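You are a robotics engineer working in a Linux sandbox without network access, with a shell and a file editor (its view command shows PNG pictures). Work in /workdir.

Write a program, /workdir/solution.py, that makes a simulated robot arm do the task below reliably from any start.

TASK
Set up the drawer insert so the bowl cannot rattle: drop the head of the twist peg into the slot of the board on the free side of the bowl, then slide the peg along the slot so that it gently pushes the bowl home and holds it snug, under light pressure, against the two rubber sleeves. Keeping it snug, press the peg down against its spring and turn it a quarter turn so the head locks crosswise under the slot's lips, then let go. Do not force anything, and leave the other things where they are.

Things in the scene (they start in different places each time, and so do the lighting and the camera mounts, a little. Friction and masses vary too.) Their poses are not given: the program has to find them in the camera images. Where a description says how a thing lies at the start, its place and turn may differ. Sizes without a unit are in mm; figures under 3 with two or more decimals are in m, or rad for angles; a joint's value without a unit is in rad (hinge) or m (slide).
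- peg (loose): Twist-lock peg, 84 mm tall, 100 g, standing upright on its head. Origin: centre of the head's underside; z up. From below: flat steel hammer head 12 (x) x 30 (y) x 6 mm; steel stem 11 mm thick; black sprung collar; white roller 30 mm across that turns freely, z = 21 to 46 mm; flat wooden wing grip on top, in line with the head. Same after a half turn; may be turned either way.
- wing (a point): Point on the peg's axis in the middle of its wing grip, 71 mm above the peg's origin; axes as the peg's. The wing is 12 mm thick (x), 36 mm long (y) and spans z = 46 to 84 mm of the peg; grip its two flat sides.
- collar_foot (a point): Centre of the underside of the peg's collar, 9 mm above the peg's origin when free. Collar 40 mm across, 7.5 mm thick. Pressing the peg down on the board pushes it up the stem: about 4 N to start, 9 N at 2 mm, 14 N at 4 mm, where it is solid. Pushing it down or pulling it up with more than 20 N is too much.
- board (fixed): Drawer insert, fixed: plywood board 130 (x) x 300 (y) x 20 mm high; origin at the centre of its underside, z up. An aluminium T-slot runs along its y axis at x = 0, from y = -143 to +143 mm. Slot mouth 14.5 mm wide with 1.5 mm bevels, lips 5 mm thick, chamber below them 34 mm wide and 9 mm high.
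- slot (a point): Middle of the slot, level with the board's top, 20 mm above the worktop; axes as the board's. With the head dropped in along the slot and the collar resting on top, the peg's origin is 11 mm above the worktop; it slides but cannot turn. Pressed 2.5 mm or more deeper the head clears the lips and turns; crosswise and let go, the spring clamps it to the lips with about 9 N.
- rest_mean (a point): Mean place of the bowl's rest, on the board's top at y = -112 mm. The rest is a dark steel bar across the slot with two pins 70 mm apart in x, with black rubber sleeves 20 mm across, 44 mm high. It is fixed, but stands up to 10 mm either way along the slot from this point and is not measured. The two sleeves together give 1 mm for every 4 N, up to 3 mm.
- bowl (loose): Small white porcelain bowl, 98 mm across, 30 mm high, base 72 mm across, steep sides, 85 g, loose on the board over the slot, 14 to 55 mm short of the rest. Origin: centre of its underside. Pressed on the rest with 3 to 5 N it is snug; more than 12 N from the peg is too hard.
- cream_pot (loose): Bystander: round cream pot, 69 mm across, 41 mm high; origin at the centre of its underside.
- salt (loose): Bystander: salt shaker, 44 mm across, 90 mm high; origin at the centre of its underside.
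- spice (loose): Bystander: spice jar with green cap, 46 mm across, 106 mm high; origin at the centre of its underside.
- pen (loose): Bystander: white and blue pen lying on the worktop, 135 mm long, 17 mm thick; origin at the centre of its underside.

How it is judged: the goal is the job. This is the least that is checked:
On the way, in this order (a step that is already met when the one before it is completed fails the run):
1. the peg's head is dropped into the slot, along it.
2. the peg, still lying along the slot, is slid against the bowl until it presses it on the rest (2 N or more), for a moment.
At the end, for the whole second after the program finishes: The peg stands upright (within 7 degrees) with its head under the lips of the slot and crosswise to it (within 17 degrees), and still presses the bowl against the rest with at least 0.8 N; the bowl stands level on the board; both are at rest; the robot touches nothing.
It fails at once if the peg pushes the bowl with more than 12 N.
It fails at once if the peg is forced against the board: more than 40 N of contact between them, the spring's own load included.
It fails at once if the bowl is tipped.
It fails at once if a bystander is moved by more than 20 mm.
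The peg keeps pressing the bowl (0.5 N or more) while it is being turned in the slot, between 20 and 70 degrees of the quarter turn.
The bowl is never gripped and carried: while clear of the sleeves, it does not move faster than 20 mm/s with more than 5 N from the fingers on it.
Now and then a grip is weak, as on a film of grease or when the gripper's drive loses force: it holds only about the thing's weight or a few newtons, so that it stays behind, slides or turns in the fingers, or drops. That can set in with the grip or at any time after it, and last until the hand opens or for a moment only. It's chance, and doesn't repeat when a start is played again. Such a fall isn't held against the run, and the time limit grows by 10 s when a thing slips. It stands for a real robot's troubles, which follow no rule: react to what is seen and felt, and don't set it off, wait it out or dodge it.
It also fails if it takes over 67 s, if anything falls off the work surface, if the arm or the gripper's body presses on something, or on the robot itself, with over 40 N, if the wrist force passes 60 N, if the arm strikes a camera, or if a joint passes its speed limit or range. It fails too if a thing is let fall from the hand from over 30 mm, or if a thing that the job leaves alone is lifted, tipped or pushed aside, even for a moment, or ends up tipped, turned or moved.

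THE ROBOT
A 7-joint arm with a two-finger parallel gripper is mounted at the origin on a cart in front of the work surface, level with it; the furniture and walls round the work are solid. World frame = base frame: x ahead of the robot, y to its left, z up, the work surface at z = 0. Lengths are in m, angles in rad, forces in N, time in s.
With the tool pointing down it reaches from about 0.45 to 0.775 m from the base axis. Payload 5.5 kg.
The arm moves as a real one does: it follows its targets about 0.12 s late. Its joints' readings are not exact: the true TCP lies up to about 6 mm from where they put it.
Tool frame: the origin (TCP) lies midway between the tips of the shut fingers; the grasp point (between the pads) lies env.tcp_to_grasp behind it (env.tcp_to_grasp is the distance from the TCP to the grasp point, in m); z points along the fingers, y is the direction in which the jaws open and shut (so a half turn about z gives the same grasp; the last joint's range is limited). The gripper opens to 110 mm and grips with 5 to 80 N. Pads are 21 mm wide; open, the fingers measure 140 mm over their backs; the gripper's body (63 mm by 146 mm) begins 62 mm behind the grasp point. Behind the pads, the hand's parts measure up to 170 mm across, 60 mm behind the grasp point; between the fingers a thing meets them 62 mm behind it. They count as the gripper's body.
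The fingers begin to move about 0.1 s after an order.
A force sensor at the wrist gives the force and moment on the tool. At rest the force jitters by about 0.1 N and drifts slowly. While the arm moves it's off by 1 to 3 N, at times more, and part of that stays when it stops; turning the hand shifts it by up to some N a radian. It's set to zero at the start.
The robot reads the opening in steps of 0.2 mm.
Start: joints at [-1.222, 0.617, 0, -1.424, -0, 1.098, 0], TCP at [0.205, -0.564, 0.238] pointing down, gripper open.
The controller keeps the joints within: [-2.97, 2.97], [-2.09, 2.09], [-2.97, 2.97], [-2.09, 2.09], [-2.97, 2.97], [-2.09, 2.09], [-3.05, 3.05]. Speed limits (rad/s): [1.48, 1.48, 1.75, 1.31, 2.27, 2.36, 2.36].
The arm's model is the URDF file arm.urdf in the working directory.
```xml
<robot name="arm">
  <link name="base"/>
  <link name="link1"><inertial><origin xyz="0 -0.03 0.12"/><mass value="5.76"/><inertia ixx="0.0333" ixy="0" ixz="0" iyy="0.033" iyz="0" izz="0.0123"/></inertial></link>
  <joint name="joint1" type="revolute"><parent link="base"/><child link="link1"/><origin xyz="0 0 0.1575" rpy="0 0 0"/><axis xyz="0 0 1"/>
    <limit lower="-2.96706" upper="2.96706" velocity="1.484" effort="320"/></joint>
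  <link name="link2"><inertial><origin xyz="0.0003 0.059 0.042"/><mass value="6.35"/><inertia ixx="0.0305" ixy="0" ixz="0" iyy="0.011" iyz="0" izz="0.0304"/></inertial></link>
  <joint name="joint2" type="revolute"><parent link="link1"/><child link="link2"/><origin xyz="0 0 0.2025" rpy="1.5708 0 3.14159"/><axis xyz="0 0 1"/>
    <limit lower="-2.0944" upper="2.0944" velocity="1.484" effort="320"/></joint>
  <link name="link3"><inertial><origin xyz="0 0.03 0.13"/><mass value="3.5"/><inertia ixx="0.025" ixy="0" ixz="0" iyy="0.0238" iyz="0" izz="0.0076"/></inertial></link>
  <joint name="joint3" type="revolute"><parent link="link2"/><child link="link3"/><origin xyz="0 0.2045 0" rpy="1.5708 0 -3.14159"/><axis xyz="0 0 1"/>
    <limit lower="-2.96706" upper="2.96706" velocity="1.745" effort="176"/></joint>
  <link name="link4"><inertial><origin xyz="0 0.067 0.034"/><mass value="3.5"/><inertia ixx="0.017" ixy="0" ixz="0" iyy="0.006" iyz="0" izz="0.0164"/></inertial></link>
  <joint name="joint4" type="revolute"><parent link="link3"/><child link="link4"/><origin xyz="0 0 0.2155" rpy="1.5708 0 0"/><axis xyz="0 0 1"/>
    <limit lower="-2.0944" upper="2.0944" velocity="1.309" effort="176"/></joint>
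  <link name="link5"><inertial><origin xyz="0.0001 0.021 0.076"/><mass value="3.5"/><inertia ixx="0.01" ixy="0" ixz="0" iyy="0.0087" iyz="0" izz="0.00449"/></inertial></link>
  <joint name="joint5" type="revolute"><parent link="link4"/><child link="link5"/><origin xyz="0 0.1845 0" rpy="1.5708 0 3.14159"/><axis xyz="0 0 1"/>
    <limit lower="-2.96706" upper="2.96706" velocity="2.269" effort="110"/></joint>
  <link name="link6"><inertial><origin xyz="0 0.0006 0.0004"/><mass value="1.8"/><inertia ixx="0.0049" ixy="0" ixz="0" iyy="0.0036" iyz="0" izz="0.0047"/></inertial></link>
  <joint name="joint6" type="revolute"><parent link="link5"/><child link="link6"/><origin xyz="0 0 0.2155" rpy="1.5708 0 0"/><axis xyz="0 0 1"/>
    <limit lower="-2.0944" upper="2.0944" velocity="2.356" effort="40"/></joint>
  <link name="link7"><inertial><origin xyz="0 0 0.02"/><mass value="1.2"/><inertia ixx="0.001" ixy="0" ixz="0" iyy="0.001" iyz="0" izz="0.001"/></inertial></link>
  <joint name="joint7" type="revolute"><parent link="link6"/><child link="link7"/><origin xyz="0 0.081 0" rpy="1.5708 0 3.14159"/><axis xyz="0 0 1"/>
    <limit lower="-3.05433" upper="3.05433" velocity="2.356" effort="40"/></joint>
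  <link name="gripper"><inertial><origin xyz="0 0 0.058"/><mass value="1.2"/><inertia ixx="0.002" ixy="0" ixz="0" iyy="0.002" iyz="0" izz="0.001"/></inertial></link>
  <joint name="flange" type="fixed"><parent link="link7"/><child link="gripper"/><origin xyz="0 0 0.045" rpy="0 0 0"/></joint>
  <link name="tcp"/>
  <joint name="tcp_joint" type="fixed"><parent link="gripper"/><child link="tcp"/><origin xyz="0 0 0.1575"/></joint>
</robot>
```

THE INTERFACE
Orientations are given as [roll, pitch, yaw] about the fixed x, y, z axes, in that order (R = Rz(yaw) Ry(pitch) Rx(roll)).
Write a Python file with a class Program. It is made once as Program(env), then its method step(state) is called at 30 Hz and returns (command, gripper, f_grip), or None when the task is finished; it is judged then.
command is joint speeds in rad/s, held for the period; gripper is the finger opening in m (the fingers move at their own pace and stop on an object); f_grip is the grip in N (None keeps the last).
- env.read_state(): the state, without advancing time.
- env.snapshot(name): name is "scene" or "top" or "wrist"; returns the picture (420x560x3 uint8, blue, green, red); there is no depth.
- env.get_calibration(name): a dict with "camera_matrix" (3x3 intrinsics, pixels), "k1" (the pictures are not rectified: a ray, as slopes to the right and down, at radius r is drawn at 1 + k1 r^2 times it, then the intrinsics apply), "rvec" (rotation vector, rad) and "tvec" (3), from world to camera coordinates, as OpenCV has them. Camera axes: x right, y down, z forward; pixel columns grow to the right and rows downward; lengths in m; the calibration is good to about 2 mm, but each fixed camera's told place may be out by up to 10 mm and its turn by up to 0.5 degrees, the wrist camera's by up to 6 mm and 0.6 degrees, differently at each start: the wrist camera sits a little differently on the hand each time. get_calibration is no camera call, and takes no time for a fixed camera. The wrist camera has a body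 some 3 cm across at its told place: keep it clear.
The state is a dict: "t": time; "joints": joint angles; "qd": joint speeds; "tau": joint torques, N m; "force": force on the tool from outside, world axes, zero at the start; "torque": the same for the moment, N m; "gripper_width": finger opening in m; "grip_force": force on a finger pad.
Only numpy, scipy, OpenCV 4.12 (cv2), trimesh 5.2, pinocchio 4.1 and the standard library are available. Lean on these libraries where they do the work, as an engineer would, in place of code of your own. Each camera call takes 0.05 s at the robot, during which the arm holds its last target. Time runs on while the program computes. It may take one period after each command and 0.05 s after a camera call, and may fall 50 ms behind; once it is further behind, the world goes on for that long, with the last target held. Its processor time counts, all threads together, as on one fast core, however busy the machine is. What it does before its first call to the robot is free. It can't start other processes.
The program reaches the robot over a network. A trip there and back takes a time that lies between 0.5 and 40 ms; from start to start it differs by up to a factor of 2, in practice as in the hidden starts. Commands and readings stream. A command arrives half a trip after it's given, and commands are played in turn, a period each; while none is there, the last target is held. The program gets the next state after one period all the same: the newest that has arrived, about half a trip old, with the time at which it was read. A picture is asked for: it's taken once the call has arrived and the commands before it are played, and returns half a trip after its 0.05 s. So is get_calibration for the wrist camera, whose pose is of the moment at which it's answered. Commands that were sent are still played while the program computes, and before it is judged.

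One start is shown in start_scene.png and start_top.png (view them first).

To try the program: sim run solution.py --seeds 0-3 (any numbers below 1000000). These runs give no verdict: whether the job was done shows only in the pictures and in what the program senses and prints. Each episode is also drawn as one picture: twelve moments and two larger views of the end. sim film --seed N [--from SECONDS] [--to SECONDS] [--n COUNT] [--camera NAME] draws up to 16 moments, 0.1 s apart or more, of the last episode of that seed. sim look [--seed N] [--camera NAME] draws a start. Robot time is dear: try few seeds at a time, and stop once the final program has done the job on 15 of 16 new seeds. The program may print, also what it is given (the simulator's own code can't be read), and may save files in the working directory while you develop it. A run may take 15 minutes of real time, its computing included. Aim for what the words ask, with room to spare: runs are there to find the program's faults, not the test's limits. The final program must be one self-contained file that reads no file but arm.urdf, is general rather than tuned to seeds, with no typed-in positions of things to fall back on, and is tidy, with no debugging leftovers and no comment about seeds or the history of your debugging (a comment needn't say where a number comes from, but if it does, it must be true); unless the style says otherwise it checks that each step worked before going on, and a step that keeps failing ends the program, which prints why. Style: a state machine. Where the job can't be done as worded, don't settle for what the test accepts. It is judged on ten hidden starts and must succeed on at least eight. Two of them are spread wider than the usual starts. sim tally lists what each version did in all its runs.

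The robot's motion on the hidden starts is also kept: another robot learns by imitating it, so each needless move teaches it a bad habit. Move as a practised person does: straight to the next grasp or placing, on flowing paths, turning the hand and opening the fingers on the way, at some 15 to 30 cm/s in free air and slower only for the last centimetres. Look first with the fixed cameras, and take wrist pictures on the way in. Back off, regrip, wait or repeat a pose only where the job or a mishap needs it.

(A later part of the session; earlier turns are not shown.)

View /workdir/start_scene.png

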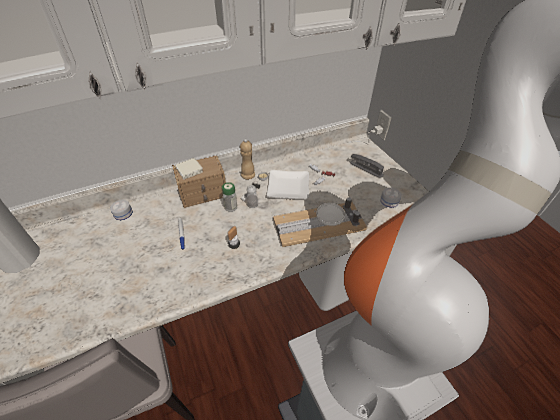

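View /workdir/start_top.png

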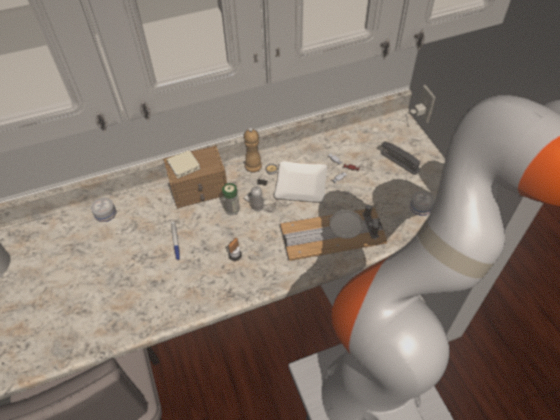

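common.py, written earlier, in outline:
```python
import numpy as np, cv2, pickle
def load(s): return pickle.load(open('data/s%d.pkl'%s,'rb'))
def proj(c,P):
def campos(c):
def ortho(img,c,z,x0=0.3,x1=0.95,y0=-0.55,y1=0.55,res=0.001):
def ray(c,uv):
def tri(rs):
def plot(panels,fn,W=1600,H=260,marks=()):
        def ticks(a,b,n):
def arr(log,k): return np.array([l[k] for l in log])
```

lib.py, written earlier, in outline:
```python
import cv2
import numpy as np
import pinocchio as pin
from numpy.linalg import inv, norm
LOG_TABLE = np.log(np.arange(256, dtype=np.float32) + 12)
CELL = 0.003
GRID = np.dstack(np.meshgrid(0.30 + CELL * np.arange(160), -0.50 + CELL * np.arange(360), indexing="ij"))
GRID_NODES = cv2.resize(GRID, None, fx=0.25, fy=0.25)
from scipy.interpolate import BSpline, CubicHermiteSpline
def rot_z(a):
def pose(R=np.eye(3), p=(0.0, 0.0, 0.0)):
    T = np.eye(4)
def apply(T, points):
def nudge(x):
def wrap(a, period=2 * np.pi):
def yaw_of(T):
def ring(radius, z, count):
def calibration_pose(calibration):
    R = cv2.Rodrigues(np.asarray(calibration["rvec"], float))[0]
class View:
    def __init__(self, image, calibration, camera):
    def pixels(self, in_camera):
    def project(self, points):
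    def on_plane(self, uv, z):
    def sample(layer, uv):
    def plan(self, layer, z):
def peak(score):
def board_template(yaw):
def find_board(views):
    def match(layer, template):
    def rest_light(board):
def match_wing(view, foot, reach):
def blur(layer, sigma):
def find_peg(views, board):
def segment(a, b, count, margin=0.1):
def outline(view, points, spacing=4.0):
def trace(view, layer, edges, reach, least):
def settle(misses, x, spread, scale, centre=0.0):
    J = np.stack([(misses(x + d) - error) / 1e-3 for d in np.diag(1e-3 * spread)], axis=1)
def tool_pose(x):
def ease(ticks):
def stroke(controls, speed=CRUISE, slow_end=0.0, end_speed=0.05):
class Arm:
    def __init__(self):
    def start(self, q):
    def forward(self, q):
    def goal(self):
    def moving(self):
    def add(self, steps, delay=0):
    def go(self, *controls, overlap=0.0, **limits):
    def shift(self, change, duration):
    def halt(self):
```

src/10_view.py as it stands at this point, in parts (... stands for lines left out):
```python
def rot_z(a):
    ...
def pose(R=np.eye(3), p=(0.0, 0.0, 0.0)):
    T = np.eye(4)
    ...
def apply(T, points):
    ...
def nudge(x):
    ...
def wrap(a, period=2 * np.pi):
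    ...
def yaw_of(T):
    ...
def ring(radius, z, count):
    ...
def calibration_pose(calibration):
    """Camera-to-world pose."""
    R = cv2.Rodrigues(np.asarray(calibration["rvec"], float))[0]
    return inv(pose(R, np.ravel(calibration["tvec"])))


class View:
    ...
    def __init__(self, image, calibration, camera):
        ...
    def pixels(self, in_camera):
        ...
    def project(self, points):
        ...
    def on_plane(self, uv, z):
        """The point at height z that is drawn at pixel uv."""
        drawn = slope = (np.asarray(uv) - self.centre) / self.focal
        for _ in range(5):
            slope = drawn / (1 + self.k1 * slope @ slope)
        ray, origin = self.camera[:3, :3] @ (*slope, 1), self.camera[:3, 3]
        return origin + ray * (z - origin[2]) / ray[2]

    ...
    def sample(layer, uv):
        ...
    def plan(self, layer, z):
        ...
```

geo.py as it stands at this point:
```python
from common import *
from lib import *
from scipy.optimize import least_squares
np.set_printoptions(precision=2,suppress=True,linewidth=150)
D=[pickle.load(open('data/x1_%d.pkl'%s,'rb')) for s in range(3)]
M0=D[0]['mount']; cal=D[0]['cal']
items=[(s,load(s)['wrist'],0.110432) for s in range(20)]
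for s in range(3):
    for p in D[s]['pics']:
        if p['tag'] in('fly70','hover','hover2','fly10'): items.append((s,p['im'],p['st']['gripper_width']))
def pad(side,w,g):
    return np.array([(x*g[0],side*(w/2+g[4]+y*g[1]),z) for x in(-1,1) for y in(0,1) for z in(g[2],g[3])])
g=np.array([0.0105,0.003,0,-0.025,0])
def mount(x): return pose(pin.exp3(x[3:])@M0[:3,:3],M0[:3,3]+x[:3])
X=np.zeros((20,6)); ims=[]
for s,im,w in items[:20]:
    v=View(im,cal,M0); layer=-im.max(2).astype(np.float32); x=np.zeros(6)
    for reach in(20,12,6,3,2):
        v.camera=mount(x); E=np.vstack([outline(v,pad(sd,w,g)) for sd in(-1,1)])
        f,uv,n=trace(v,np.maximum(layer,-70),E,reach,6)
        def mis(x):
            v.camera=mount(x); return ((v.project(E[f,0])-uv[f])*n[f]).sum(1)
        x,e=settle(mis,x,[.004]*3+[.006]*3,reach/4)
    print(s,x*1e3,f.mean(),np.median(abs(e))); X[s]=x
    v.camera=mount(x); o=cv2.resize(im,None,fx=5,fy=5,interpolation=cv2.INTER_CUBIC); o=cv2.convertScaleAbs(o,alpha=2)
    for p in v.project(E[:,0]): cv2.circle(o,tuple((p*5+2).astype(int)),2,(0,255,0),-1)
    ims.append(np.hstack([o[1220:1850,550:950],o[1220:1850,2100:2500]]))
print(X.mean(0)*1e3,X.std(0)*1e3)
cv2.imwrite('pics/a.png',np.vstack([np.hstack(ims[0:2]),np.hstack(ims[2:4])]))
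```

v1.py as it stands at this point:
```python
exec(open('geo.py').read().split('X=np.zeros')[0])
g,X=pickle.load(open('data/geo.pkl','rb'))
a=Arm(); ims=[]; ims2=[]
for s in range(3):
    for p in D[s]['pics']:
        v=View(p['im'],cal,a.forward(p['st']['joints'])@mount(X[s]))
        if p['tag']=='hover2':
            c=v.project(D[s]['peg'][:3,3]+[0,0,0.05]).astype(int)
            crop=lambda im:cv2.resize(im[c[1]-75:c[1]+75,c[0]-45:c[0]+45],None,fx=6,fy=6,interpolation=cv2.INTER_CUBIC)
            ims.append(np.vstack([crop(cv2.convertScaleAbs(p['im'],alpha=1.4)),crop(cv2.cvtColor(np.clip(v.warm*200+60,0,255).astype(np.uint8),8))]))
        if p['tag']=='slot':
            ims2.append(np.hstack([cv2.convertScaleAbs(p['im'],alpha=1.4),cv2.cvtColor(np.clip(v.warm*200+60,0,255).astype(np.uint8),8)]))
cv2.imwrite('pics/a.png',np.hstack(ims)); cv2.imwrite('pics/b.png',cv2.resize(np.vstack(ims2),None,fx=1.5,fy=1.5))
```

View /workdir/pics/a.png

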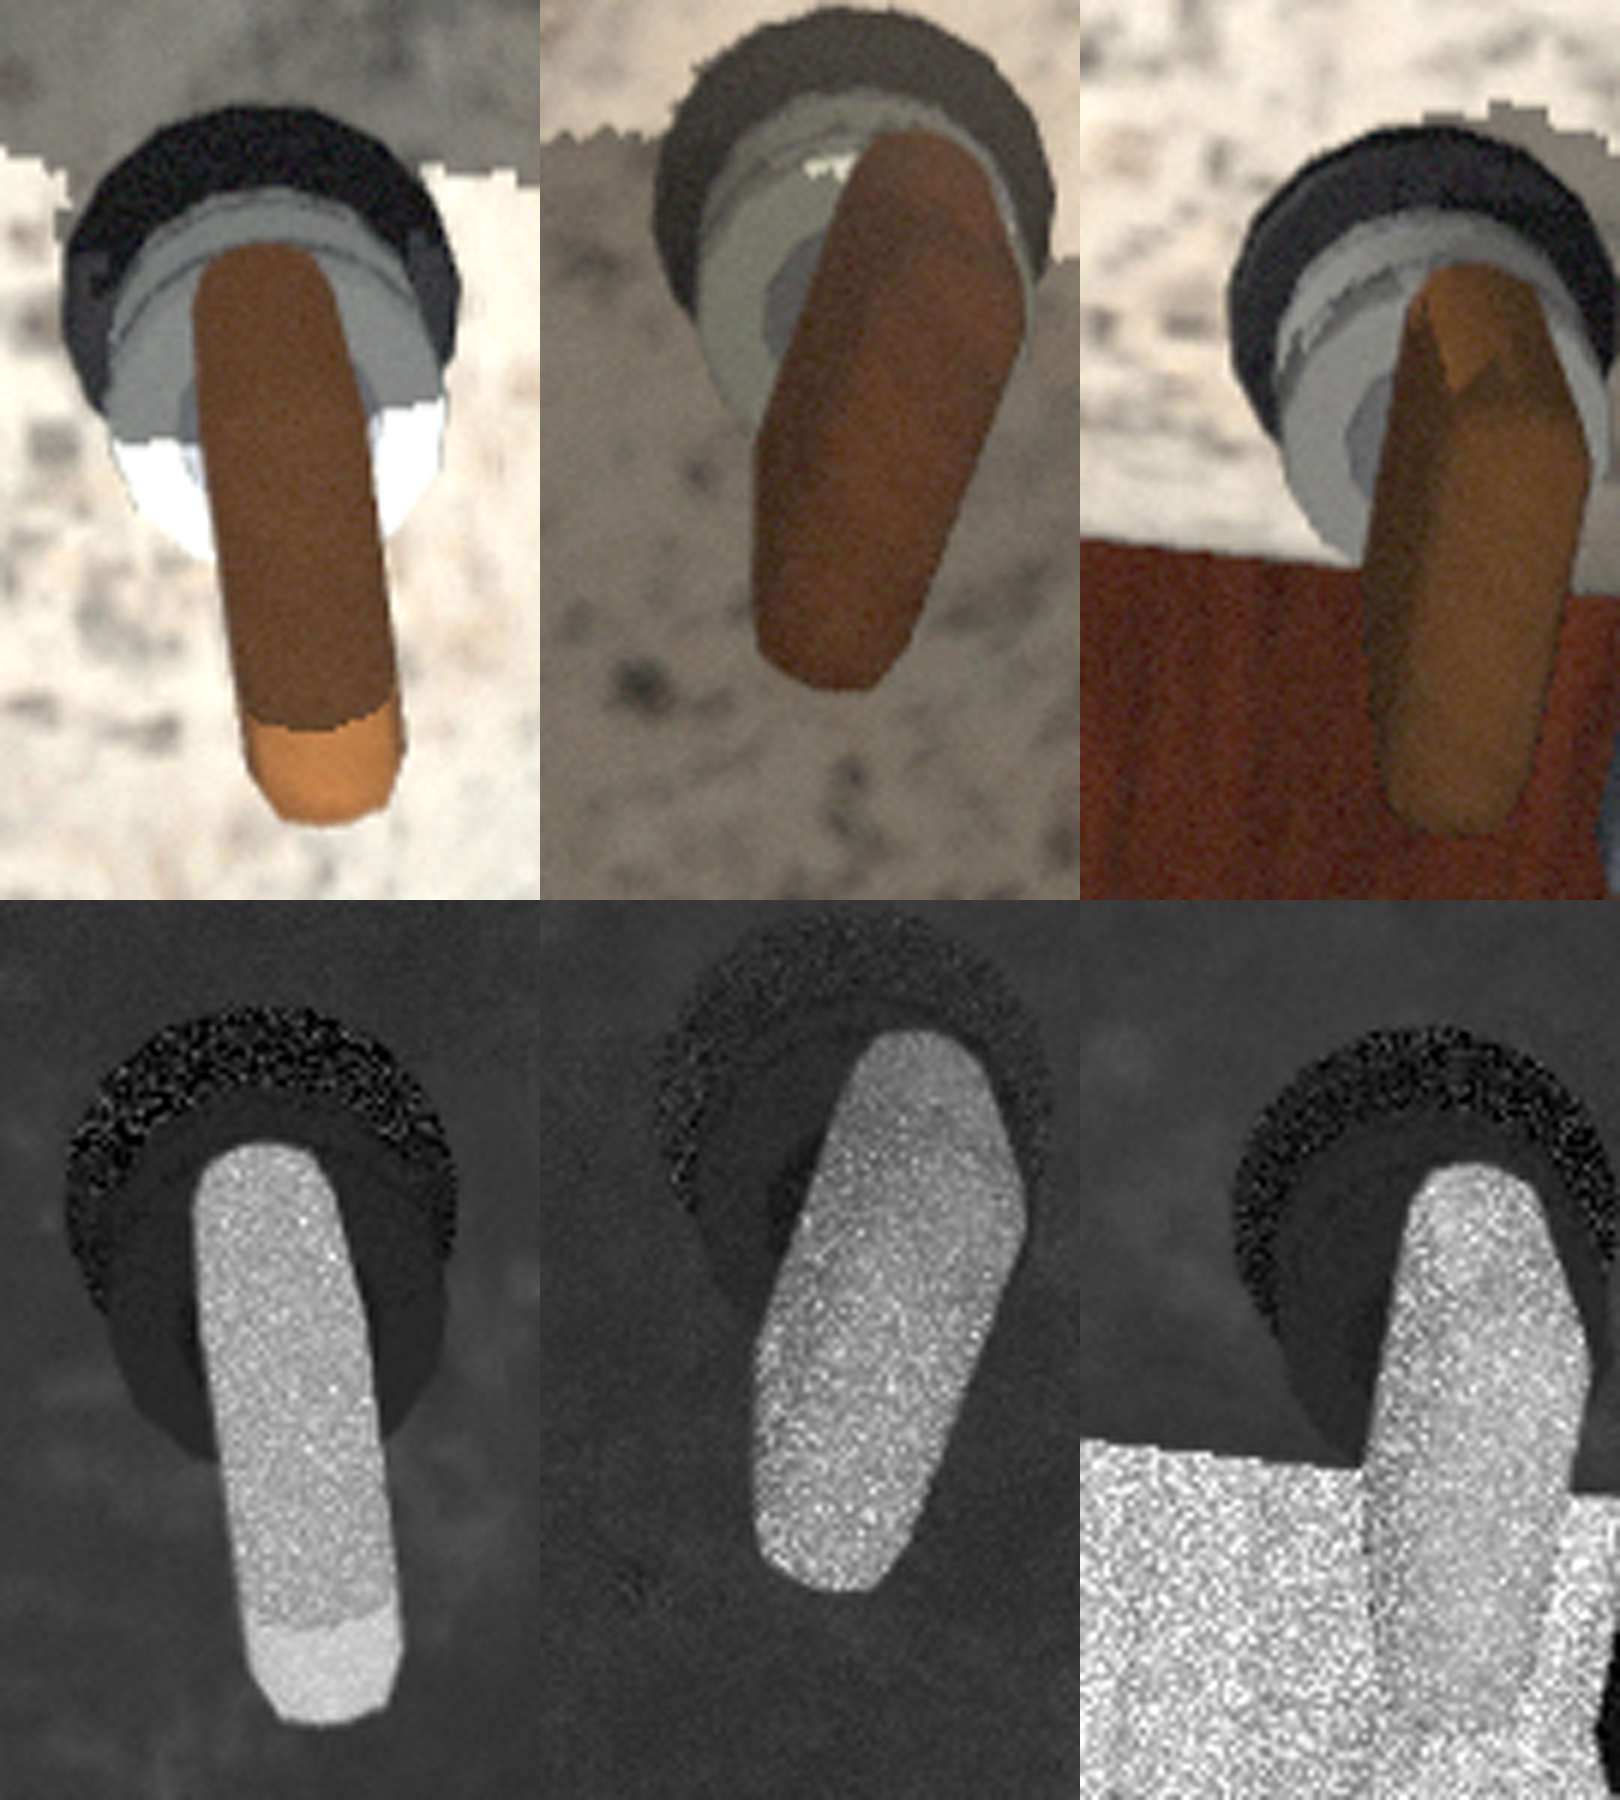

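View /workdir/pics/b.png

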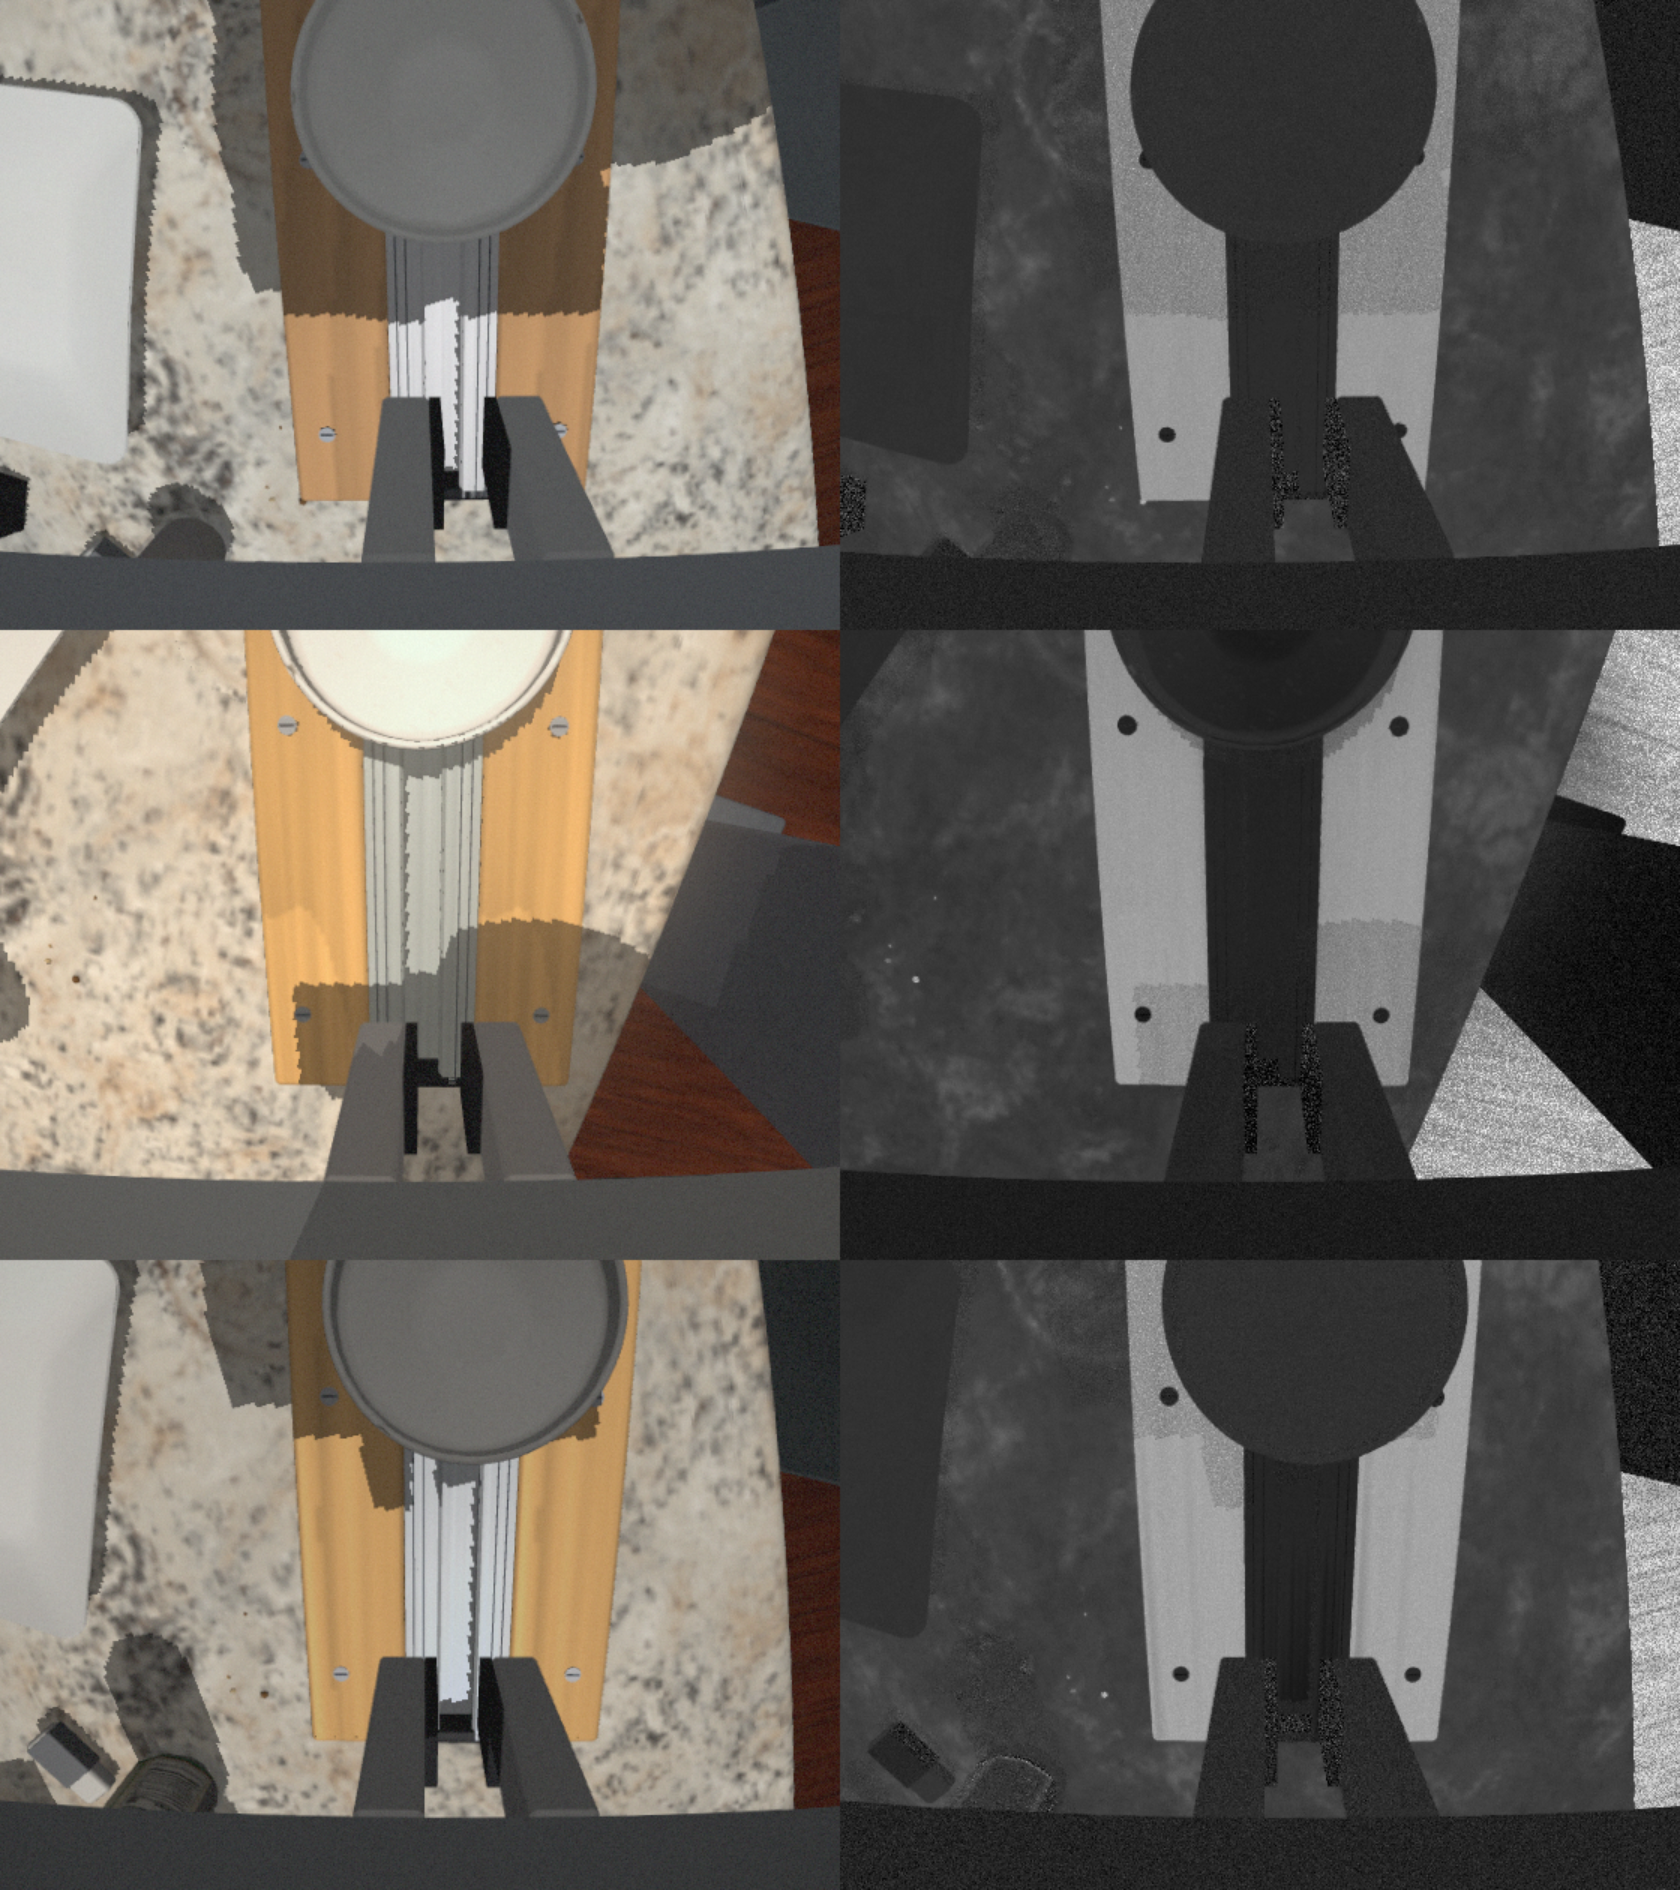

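```bash
cd /workdir; cat > src/10_view.py <<'E'
# ---------------------------------------------------------------- geometry

def rot_z(a):
    c, s = np.cos(a), np.sin(a)
    return np.array([[c, -s, 0.0], [s, c, 0.0], [0.0, 0.0, 1.0]])


def pose(R=np.eye(3), p=(0.0, 0.0, 0.0)):
    T = np.eye(4)
    T[:3, :3], T[:3, 3] = R, p
    return T


def apply(T, points):
    return np.asarray(points) @ T[:3, :3].T + T[:3, 3]


def nudge(T, x, about=(0.0, 0.0, 0.0)):
    """T shifted by x[:3] and turned by the rotation vector x[3:] about its point `about`, in its own axes."""
    R = pin.exp3(np.asarray(x[3:], float))
    return T @ pose(R, x[:3] + (about - R @ about))


def wrap(a, period=2 * np.pi):
    return (a + period / 2) % period - period / 2


def yaw_of(T):
    return np.arctan2(T[1, 0], T[0, 0])


def ring(radius, z, count=32):
    a = np.linspace(0, 2 * np.pi, count, endpoint=False)
    return np.c_[radius * np.cos(a), radius * np.sin(a), np.full(count, z)]


def drum(radius, bottom, top):
    return np.vstack([ring(radius, bottom), ring(radius, top)])


def box(xs, ys, zs):
    return np.array([(x, y, z) for x in xs for y in ys for z in zs], float)


def rounded_box(half_x, half_y, bottom, top, radius):
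    ball = np.vstack([ring(radius * np.cos(a), radius * np.sin(a), 12) for a in np.radians([-90, -60, -30, 0, 30, 60, 90])])
    x, y = half_x - radius, half_y - radius
    points = (box((-x, x), (-y, y), (bottom + radius, top - radius))[:, None] + ball).reshape(-1, 3)
    return points[ConvexHull(points).vertices]


# ---------------------------------------------------------------- pictures

def calibration_pose(calibration):
    """Camera-to-world pose."""
    R = cv2.Rodrigues(np.asarray(calibration["rvec"], float))[0]
    return inv(pose(R, np.ravel(calibration["tvec"])))


class View:
    """A picture and its camera.

    Layers: `warm` (log of red over blue: high on wood, also in shadow) and `light` (log of
    brightness), both zero on the worktop, and `grey`."""

    def __init__(self, image, calibration, camera, blind=()):
        self.image, self.camera = image, camera
        K = np.asarray(calibration["camera_matrix"])
        self.focal, self.centre, self.k1 = K[[0, 1], [0, 1]], K[:2, 2], calibration["k1"]
        b, g, r = (cv2.LUT(channel, LOG_TABLE) for channel in cv2.split(image))
        warm, light = (r - b)[::8, ::8], g[::8, ::8]
        bright = light >= np.percentile(light, 75)
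        self.warm = r - b - np.percentile(warm[bright], 40).astype(np.float32)
        self.light = g - np.median(light[bright])
        self.grey = cv2.cvtColor(image, cv2.COLOR_BGR2GRAY).astype(np.float32)
        self.blind = [self.project(solid) for solid in blind]

    def project(self, points, frame=np.eye(4)):
        """Pixels of points given in `frame`."""
        in_camera = apply(inv(self.camera) @ frame, points)
        slope = in_camera[..., :2] / np.maximum(in_camera[..., 2:], 1e-3)
        r2 = np.minimum(slope[..., :1] ** 2 + slope[..., 1:] ** 2, 2.0)
        return slope * (1 + self.k1 * r2) * self.focal + self.centre

    def on_plane(self, uv, z):
        """The point at height z that is drawn at pixel uv."""
        drawn = slope = (np.asarray(uv) - self.centre) / self.focal
        for _ in range(5):
            slope = drawn / (1 + self.k1 * slope @ slope)
        ray, origin = self.camera[:3, :3] @ (*slope, 1), self.camera[:3, 3]
        return origin + ray * (z - origin[2]) / ray[2]

    @staticmethod
    def sample(layer, uv):
        flat = uv.reshape(-1, uv.shape[-2], 2).astype(np.float32)
        return cv2.remap(layer, flat, None, cv2.INTER_LINEAR, borderMode=cv2.BORDER_REPLICATE).reshape(uv.shape[:-1])

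    def plan(self, layer, z):
        """`layer` as it lies on the level plane at height z, one cell for each point of GRID."""
        nodes = self.project(np.dstack([GRID_NODES, np.full(GRID_NODES.shape[:2], z)]))
        return self.sample(layer, cv2.resize(nodes.astype(np.float32), GRID.shape[1::-1]))


E
cat > src/30_edges.py <<'E'


# ---------------------------------------------------------------- fitting models to edges

# `samples` (n, 2, 3): points of a model's edge, each with a second point a little further along it.
# Going that way, `layer` is at least `least` higher on the right, in the picture, than on the left.
Edge = namedtuple("Edge", "samples layer least")


def segment(a, b, count):
    a, b = np.asarray(a, float), np.asarray(b, float)
    points = a + ((np.arange(count) + 0.5) / count)[:, None] * (b - a)
    return np.stack([points, points + 1e-4 * (b - a) / norm(b - a)], axis=1)


def outline(view, frame, solid, spacing=4.0):
    """Samples round the picture of a convex solid, which lies on their right."""
    uv = view.project(solid, frame)
    hull = cv2.convexHull(uv.astype(np.float32), returnPoints=False).ravel()
    hull = np.r_[hull, hull[0]]
    length = np.r_[0, np.cumsum(norm(np.diff(uv[hull], axis=0), axis=1))]
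    at = np.linspace(0, length[-1], int(np.clip(length[-1] / spacing, 8, 150)), endpoint=False)[:, None] + (0.1, 0.4)
    return np.stack([np.interp(at, length, column) for column in solid[hull].T], axis=-1)


def covered(uv, patch, margin):
    """Which pixels lie within `margin` of the convex hull of the pixels `patch`."""
    corners = cv2.convexHull(patch.astype(np.float32))[:, 0]
    sides = np.roll(corners, -1, axis=0) - corners
    inward = sides[:, ::-1] * (-1, 1) / (norm(sides, axis=1, keepdims=True) + 1e-9)
    return (uv @ inward.T - (corners * inward).sum(1) > -margin).all(1)


def in_sight(view, frame, samples, *solids):
    """The samples that are in the picture, and behind neither the hand nor `solids`."""
    uv = view.project(samples[:, 0], frame)
    keep = ((uv > 5) & (uv < np.array(view.grey.shape[::-1]) - 6)).all(1)
    for patch in view.blind + [view.project(solid, frame) for solid in solids]:
        keep &= ~covered(uv, patch, 3)
    return samples[keep]


def locate(view, frame, samples):
    """Pixels of edge samples, and unit vectors along the edge and towards its right."""
    uv = view.project(samples, frame)
    along = uv[:, 1] - uv[:, 0]
    along /= norm(along, axis=1, keepdims=True) + 1e-12
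    return uv[:, 0], along, along[:, ::-1] * (-1, 1)


def best_shift(view, frame, edges, reach):
    """(score, pixel shift) that puts most of the edges on steps in the picture."""
    size, total, count = 2 * reach + 1, np.zeros((2 * reach + 1,) * 2, np.float32), 0
    for samples, layer, least in edges:
        uv, _, right = locate(view, frame, samples)
        for high, low in zip((uv + 2 * right).tolist(), (uv - 2 * right).tolist()):
            rise = cv2.getRectSubPix(layer, (size, size), high) - cv2.getRectSubPix(layer, (size, size), low)
            total += np.clip(rise / (2 * least), -0.5, 1)
            count += 1
    _, score, _, at = cv2.minMaxLoc(cv2.GaussianBlur(total, (0, 0), 1.0))
    return score / max(count, 1), np.array(at) - reach


def trace(view, frame, edge, reach):
    """Search across an edge for the steepest rise: the samples found, their pixels and their normals."""
    if not len(edge.samples):
        return np.zeros((0, 3)), np.zeros((0, 2)), np.zeros((0, 2))
    uv, along, right = locate(view, frame, edge.samples)
    offsets = np.arange(-reach - 1.5, reach + 2, 0.5)
    lines = uv[:, None] + offsets[:, None] * right[:, None]
    profile = np.mean([view.sample(edge.layer, lines + k * along[:, None]) for k in (-1, 0, 1)], axis=0)
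    rise = profile[:, 4:] - profile[:, :-4]
    rows, at = np.arange(len(uv)), np.argmax(rise[:, 1:-1], axis=1) + 1
    before, top, after = rise[rows, at - 1], rise[rows, at], rise[rows, at + 1]
    found = (top > edge.least) & (top > np.maximum(before, after))
    shift = offsets[at + 2] + 0.25 * (after - before) / np.maximum(2 * top - before - after, 1e-9)
    return edge.samples[found, 0], (uv + shift[:, None] * right)[found], right[found]


def fit(view, model, expected, spread, reaches, start=None, about=(0.0, 0.0, 0.0)):
    """Fit the pose of `model(view, pose) -> edges` by robust Gauss-Newton.

    The pose is held to `expected` by `spread` (three shifts and three turns in its own axes; 0 = fixed).
    Returns the pose and the share of the edge samples that lie on edges of the picture."""
    spread, about = np.asarray(spread, float), np.asarray(about)
    free = np.diag(spread)[:, spread > 0]
    x = np.zeros(free.shape[1]) if start is None else np.asarray(start)[spread > 0] / spread[spread > 0]
    for reach in reaches:
        frame = nudge(expected, free @ x, about)
        edges = model(view, frame)
        points, uv, right = map(np.vstack, zip(*(trace(view, frame, edge, reach) for edge in edges)))
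        if len(points) < 8:
            return frame, 0.0

        def misses(x):
            return ((view.project(points, nudge(expected, free @ x, about)) - uv) * right).sum(1)

        miss, step = misses(x), np.zeros(len(x))
        J = np.stack([(misses(x + d) - miss) / 1e-3 for d in 1e-3 * np.eye(len(x))], axis=1)
        for scale in reach * np.array([2, 1, 0.5, 0.4, 0.4]):
            weight = (1 + ((miss + J @ step) / scale) ** 2) ** -2 / EDGE_NOISE ** 2
            step = -np.linalg.solve((J.T * weight) @ J + np.eye(len(x)), (J.T * weight) @ miss + x)
        x = x + step
    share = np.sum(np.abs(miss + J @ step) < 1.0) / sum(len(edge.samples) for edge in edges)
    return nudge(expected, free @ x, about), share


def shift_to_move(view, frame, point, shift):
    """The move along x and y of `frame` that shifts the picture of its `point` by `shift` pixels."""
    uv = view.project(np.asarray(point) + 1e-3 * np.array([[0, 0, 0], [1, 0, 0], [0, 1, 0]]), frame)
    return 1e-3 * np.linalg.lstsq((uv[1:] - uv[0]).T, shift, rcond=None)[0]
E
cat > src/40_models.py <<'E'


# ---------------------------------------------------------------- what the wrist camera measures

def hand_solids(width):
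    """The fingers and the gripper's body in the tool frame."""
    fingers = [np.vstack([box((-0.0105, 0.0105), side * (width / 2 + np.array([0, 0.0125])), (0,)),
                          box((-0.0105, 0.0105), side * (width / 2 + np.array([0, 0.017])), (-0.07,))]) for side in (-1, 1)]
    return fingers + [box((-0.032, 0.0), (-0.06, 0.0, 0.06), (-0.087, -0.085))]


def calibrate_wrist(view, width):
    """The wrist camera's true pose in the tool frame, from the open pads; `view` has its told pose."""
    pads = [box((-0.0105, 0.0105), side * (width / 2 + np.array([0, 0.003])), (-0.0265, 0)) for side in (-1, 1)]
    dark = -np.minimum(view.image.max(2), 90).astype(np.float32)

    def model(view, frame):
        return [Edge(outline(view, frame, pad), dark, 8) for pad in pads]

    tool = np.eye(4)
    _, shift = best_shift(view, tool, model(view, tool), 24)
    start = np.r_[shift_to_move(view, tool, (0, 0, -0.013), shift), np.zeros(4)]
    tool, share = fit(view, model, tool, [0.004] * 3 + [0.005] * 3, (8, 4, 2, 2), start, view.camera[:3, 3])
    return inv(tool) @ view.camera, share


def peg_edges(view, peg):
    """The brown wing, the black collar and the white roller in front of the collar."""
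    wing = in_sight(view, peg, outline(view, peg, WING))
    collar = in_sight(view, peg, outline(view, peg, COLLAR), WING, ROLLER)
    roller = in_sight(view, peg, outline(view, peg, ROLLER), WING)
    roller = roller[covered(view.project(roller[:, 0], peg), view.project(COLLAR, peg), -3)]
    return [Edge(wing, view.warm, 0.15), Edge(collar[:, ::-1], view.grey, 8), Edge(roller, view.grey, 8)]


def measure_peg(view, rough, reach=0.02, turns=(-20, -10, 0, 10, 20)):
    """Pose of the standing peg near `rough`, and the share of its edges that were found."""
    middle = (0, 0, 0.05)
    pixels = int(reach * view.focal[0] / norm(apply(rough, middle) - view.camera[:3, 3]))
    tries = [nudge(rough, [0, 0, 0, 0, 0, a]) for a in np.radians(turns)]
    (_, shift), peg = max(((best_shift(view, T, peg_edges(view, T), pixels), T) for T in tries), key=lambda f: f[0][0])
    start = np.r_[shift_to_move(view, peg, middle, shift), np.zeros(4)]
    return fit(view, peg_edges, peg, (0.02, 0.02, 0.004, 0, 0, 0.3), (7, 4, 2, 2), start)


def board_edges(view, board, hidden=()):
    """The borders of the two wooden strips."""
    x, y, t, z = *BOARD_HALF, TRACK_HALF, BOARD_TOP
    rim = outline(view, board, BOARD, 6)
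    rim = rim[np.abs(rim[:, 0, 0]) > t + 0.003]
    track = np.vstack([segment((-t, -y, z), (-t, y, z), 70), segment((t, y, z), (t, -y, z), 70)])
    return [Edge(in_sight(view, board, samples, *hidden), view.warm, 0.15) for samples in (rim, track)]


def bowl_edges(view, bowl):
    """The bowl's rim where wood lies behind it; `bowl` has the axes of the board."""
    rim = in_sight(view, bowl, outline(view, bowl, BOWL))
    return [Edge(rim[np.abs(rim[:, 0, 0]) > 0.02][:, ::-1], view.warm, 0.15)]
E
cat > src/00_head.py <<'E'
from collections import namedtuple
import cv2
import numpy as np
import pinocchio as pin
from numpy.linalg import inv, norm
from scipy.interpolate import BSpline, CubicHermiteSpline
from scipy.spatial import ConvexHull

cv2.setNumThreads(1)
LOG_TABLE = np.log(np.arange(256, dtype=np.float32) + 12)
CELL = 0.003
GRID = np.dstack(np.meshgrid(0.30 + CELL * np.arange(160), -0.50 + CELL * np.arange(360), indexing="ij"))
GRID_NODES = cv2.resize(GRID, None, fx=0.25, fy=0.25)
TRACK_HALF=0.0225
BOARD_HALF=np.array([0.065,0.15]); BOARD_TOP=0.02; REST_Y=-0.112
WING_Z=0.066
DT=1/30; CRUISE=0.28; TURN_RATE=1.3; ACCELERATION=0.7
JOINT_EASE=np.array([1,1,0.1,1,1,1,1.0])
EDGE_NOISE=0.7
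E
cat > src/15_shapes.py <<'E'
WING = rounded_box(0.006, 0.018, 0.046, 0.084, 0.004)
WING_CORNERS=box((-.006,.006),(-.018,.018),(.046,.084))
COLLAR = drum(0.020, 0.009, 0.0165)
ROLLER = drum(0.015, 0.021, 0.046)
BOARD = box((-0.065, 0.065), (-0.15, 0.15), (0, 0.02))
BOWL = np.vstack([ring(0.036, 0, 64), ring(0.049, 0.029, 64)])
E
cat src/[0-5]* > lib.py
cat > t1.py <<'E'
from common import *
import lib,time
from lib import *
np.set_printoptions(precision=2,suppress=True,linewidth=150)
D=[pickle.load(open('data/x1_%d.pkl'%s,'rb')) for s in range(3)]
M0=D[0]['mount']; cal=D[0]['cal']; a=Arm()
def draw(v,T,edges,o=None,k=1):
    if o is None: o=cv2.resize(cv2.convertScaleAbs(v.image,alpha=1.4),None,fx=k,fy=k,interpolation=cv2.INTER_CUBIC)
    for e in edges:
        for p in v.project(e.samples[:,0],T): cv2.circle(o,tuple(np.round((p+.5)*k-.5).astype(int)),max(1,k//3),(0,255,0),-1)
    return o
if __name__=='__main__':
  ims=[];ims2=[]
  for s in range(3):
    p=D[s]['pics'][0]; t=time.process_time()
    M,sh=calibrate_wrist(View(p['im'],cal,M0),p['st']['gripper_width']); print((M-M0)[:3,3]*1e3,sh,time.process_time()-t)
    for p in D[s]['pics'][1:]:
        t=time.process_time()
        T=a.forward(p['st']['joints']); v=View(p['im'],cal,T@M,[apply(T,h) for h in hand_solids(p['st']['gripper_width'])]); tv=time.process_time()-t
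        vel=(a.forward(p['st']['joints']+p['st']['qd']*1e-3)-T)[:3,3]*1e3
        if p['tag'] in('fly18','fly10','hover','hover2'):
            t=time.process_time(); P,sh=measure_peg(v,D[s]['peg']); print(' ',p['tag'],P[:3,3]*1e3,np.degrees(yaw_of(P)).round(1),round(sh,2),'vel',vel,round(tv,3),round(time.process_time()-t,3),round(p['st']['t']-p['t0'],3))
            if p['tag']=='hover2':
                c=v.project(np.array([0,0,.05]),P).astype(int)*6; ims.append(draw(v,P,peg_edges(v,P),k=6)[c[1]-450:c[1]+450,c[0]-270:c[0]+270])
        if p['tag'] in('fly50','fly30','carry20','carry10','slot','slotlow','turned'):
            t=time.process_time(); B,sh=fit(v,board_edges,D[s]['board'],(.01,.01,.005,.0,.0,.05),(25,10,4,2)); print(' ',p['tag'],B[:3,3]*1e3,np.degrees(yaw_of(B)).round(2),round(sh,2),'vel',vel,round(time.process_time()-t,3),round(p['st']['t']-p['t0'],3))
            if p['tag'] in('fly50','slot'):
                o=draw(v,B,board_edges(v,B))
                for h in v.blind: cv2.polylines(o,[cv2.convexHull(h.astype(np.int32))],True,(0,0,255))
                ims2.append(o)
  cv2.imwrite('pics/a.png',np.vstack([np.hstack(ims),cv2.resize(np.vstack([np.hstack(ims2[0::2]),np.hstack(ims2[1::2])]),(1620,810))]))
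E
python t1.py
```

View /workdir/pics/a.png

```text
[-3.72  1.59  1.54] 1.0 0.016850250000000067
  fly50 [491.72 -72.36  -7.32] -18.0 0.49 vel [ 0.07  0.25 -0.03] 0.006 0.05
  fly30 [481.11 -72.36  -6.82] -18.35 0.47 vel [-0.05  0.25 -0.02] 0.005 0.05
  fly18 [388.86 238.89  -4.89] -0.6 0.9 vel [-0.1   0.23 -0.04] 0.001 0.014 0.05
  fly10 [387.8  235.04 -13.66] -1.3 0.93 vel [-0.08  0.14 -0.11] 0.001 0.017 0.05
  hover [392.22 225.41  -7.22] -1.1 0.97 vel [-0. -0. -0.] 0.001 0.018 0.05
  hover2 [392.13 225.38  -7.12] -1.2 0.97 vel [0. 0. 0.] 0.001 0.019 0.05
  carry20 [489.17 -98.61  -4.9 ] -18.03 0.51 vel [ 0.12 -0.23 -0.  ] 0.005 0.05
  carry10 [486.27 -96.06  -6.8 ] -17.77 0.46 vel [ 0.02 -0.19 -0.03] 0.005 0.05
  slot [485.63 -85.19  -5.39] -17.48 0.52 vel [-0. -0. -0.] 0.005 0.05
  slotlow [485.05 -86.64  -5.45] -17.48 0.51 vel [ 0. -0.  0.] 0.005 0.058
  turned [485.06 -85.59  -4.82] -17.51 0.42 vel [-0. -0. -0.] 0.005 0.05
[-2.73 -4.69  0.75] 1.0 0.01242766999999989
  fly50 [473.06 -81.3   -6.32] 15.39 0.44 vel [ 0.01  0.26 -0.02] 0.006 0.05
  fly30 [470.91 -84.07  -8.4 ] 15.31 0.38 vel [-0.01  0.26 -0.02] 0.004 0.05
  fly18 [476.26 397.12  -3.02] 38.3 0.92 vel [-0.02  0.26 -0.04] 0.001 0.012 0.05
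  fly10 [475.58 395.21 -13.45] 40.5 0.94 vel [-0.02  0.16 -0.08] 0.002 0.017 0.058
  hover [476.66 384.52  -8.41] 39.3 0.91 vel [-0.  0.  0.] 0.001 0.018 0.05
  hover2 [476.63 384.51  -8.21] 39.6 0.93 vel [-0. -0. -0.] 0.002 0.019 0.05
  carry20 [455.79 -78.45  -5.24] 13.22 0.22 vel [-0.02 -0.26 -0.01] 0.005 0.05
  carry10 [461.36 -77.16  -6.43] 13.79 0.35 vel [ 0.   -0.21 -0.02] 0.005 0.05
  slot [465.76 -76.02  -5.26] 14.6 0.44 vel [ 0. -0. -0.] 0.005 0.058
  slotlow [465.6  -76.06  -5.23] 14.61 0.48 vel [-0.  0.  0.] 0.005 0.05
  turned [465.58 -76.07  -4.61] 14.61 0.31 vel [0. 0. 0.] 0.006 0.05
[-4.96 -0.13 -0.82] 1.0 0.012212160000000027
  fly50 [477.45 -44.61  -6.44] -13.25 0.42 vel [-0.02  0.26 -0.02] 0.006 0.05
  fly30 [479.46 -46.34  -0.52] -13.32 0.37 vel [-0.06  0.25 -0.02] 0.004 0.05
  fly18 [377.28 414.86 -10.23] -93.8 0.76 vel [-0.07  0.24 -0.04] 0.001 0.016 0.05
  fly10 [379.87 410.74 -12.1 ] -93.3 0.74 vel [-0.05  0.15 -0.08] 0.001 0.017 0.058
  hover [383.97 398.86  -6.37] -88.6 0.78 vel [-0.  0.  0.] 0.001 0.018 0.05
  hover2 [383.98 398.88  -5.59] -88.5 0.71 vel [0. 0. 0.] 0.002 0.019 0.05
  carry20 [473.08 -49.62  -6.18] -18.78 0.26 vel [ 0.07 -0.25 -0.01] 0.005 0.05
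  carry10 [478.22 -51.53  -6.88] -17.05 0.36 vel [ 0.01 -0.2  -0.02] 0.005 0.05
  slot [476.25 -58.9   -5.54] -14.85 0.51 vel [-0. -0. -0.] 0.005 0.05
  slotlow [478.12 -51.7   -5.38] -14.83 0.52 vel [0. 0. 0.] 0.005 0.058
  turned [475.78 -59.09  -5.48] -14.88 0.39 vel [-0.  0. -0.] 0.005 0.05
```

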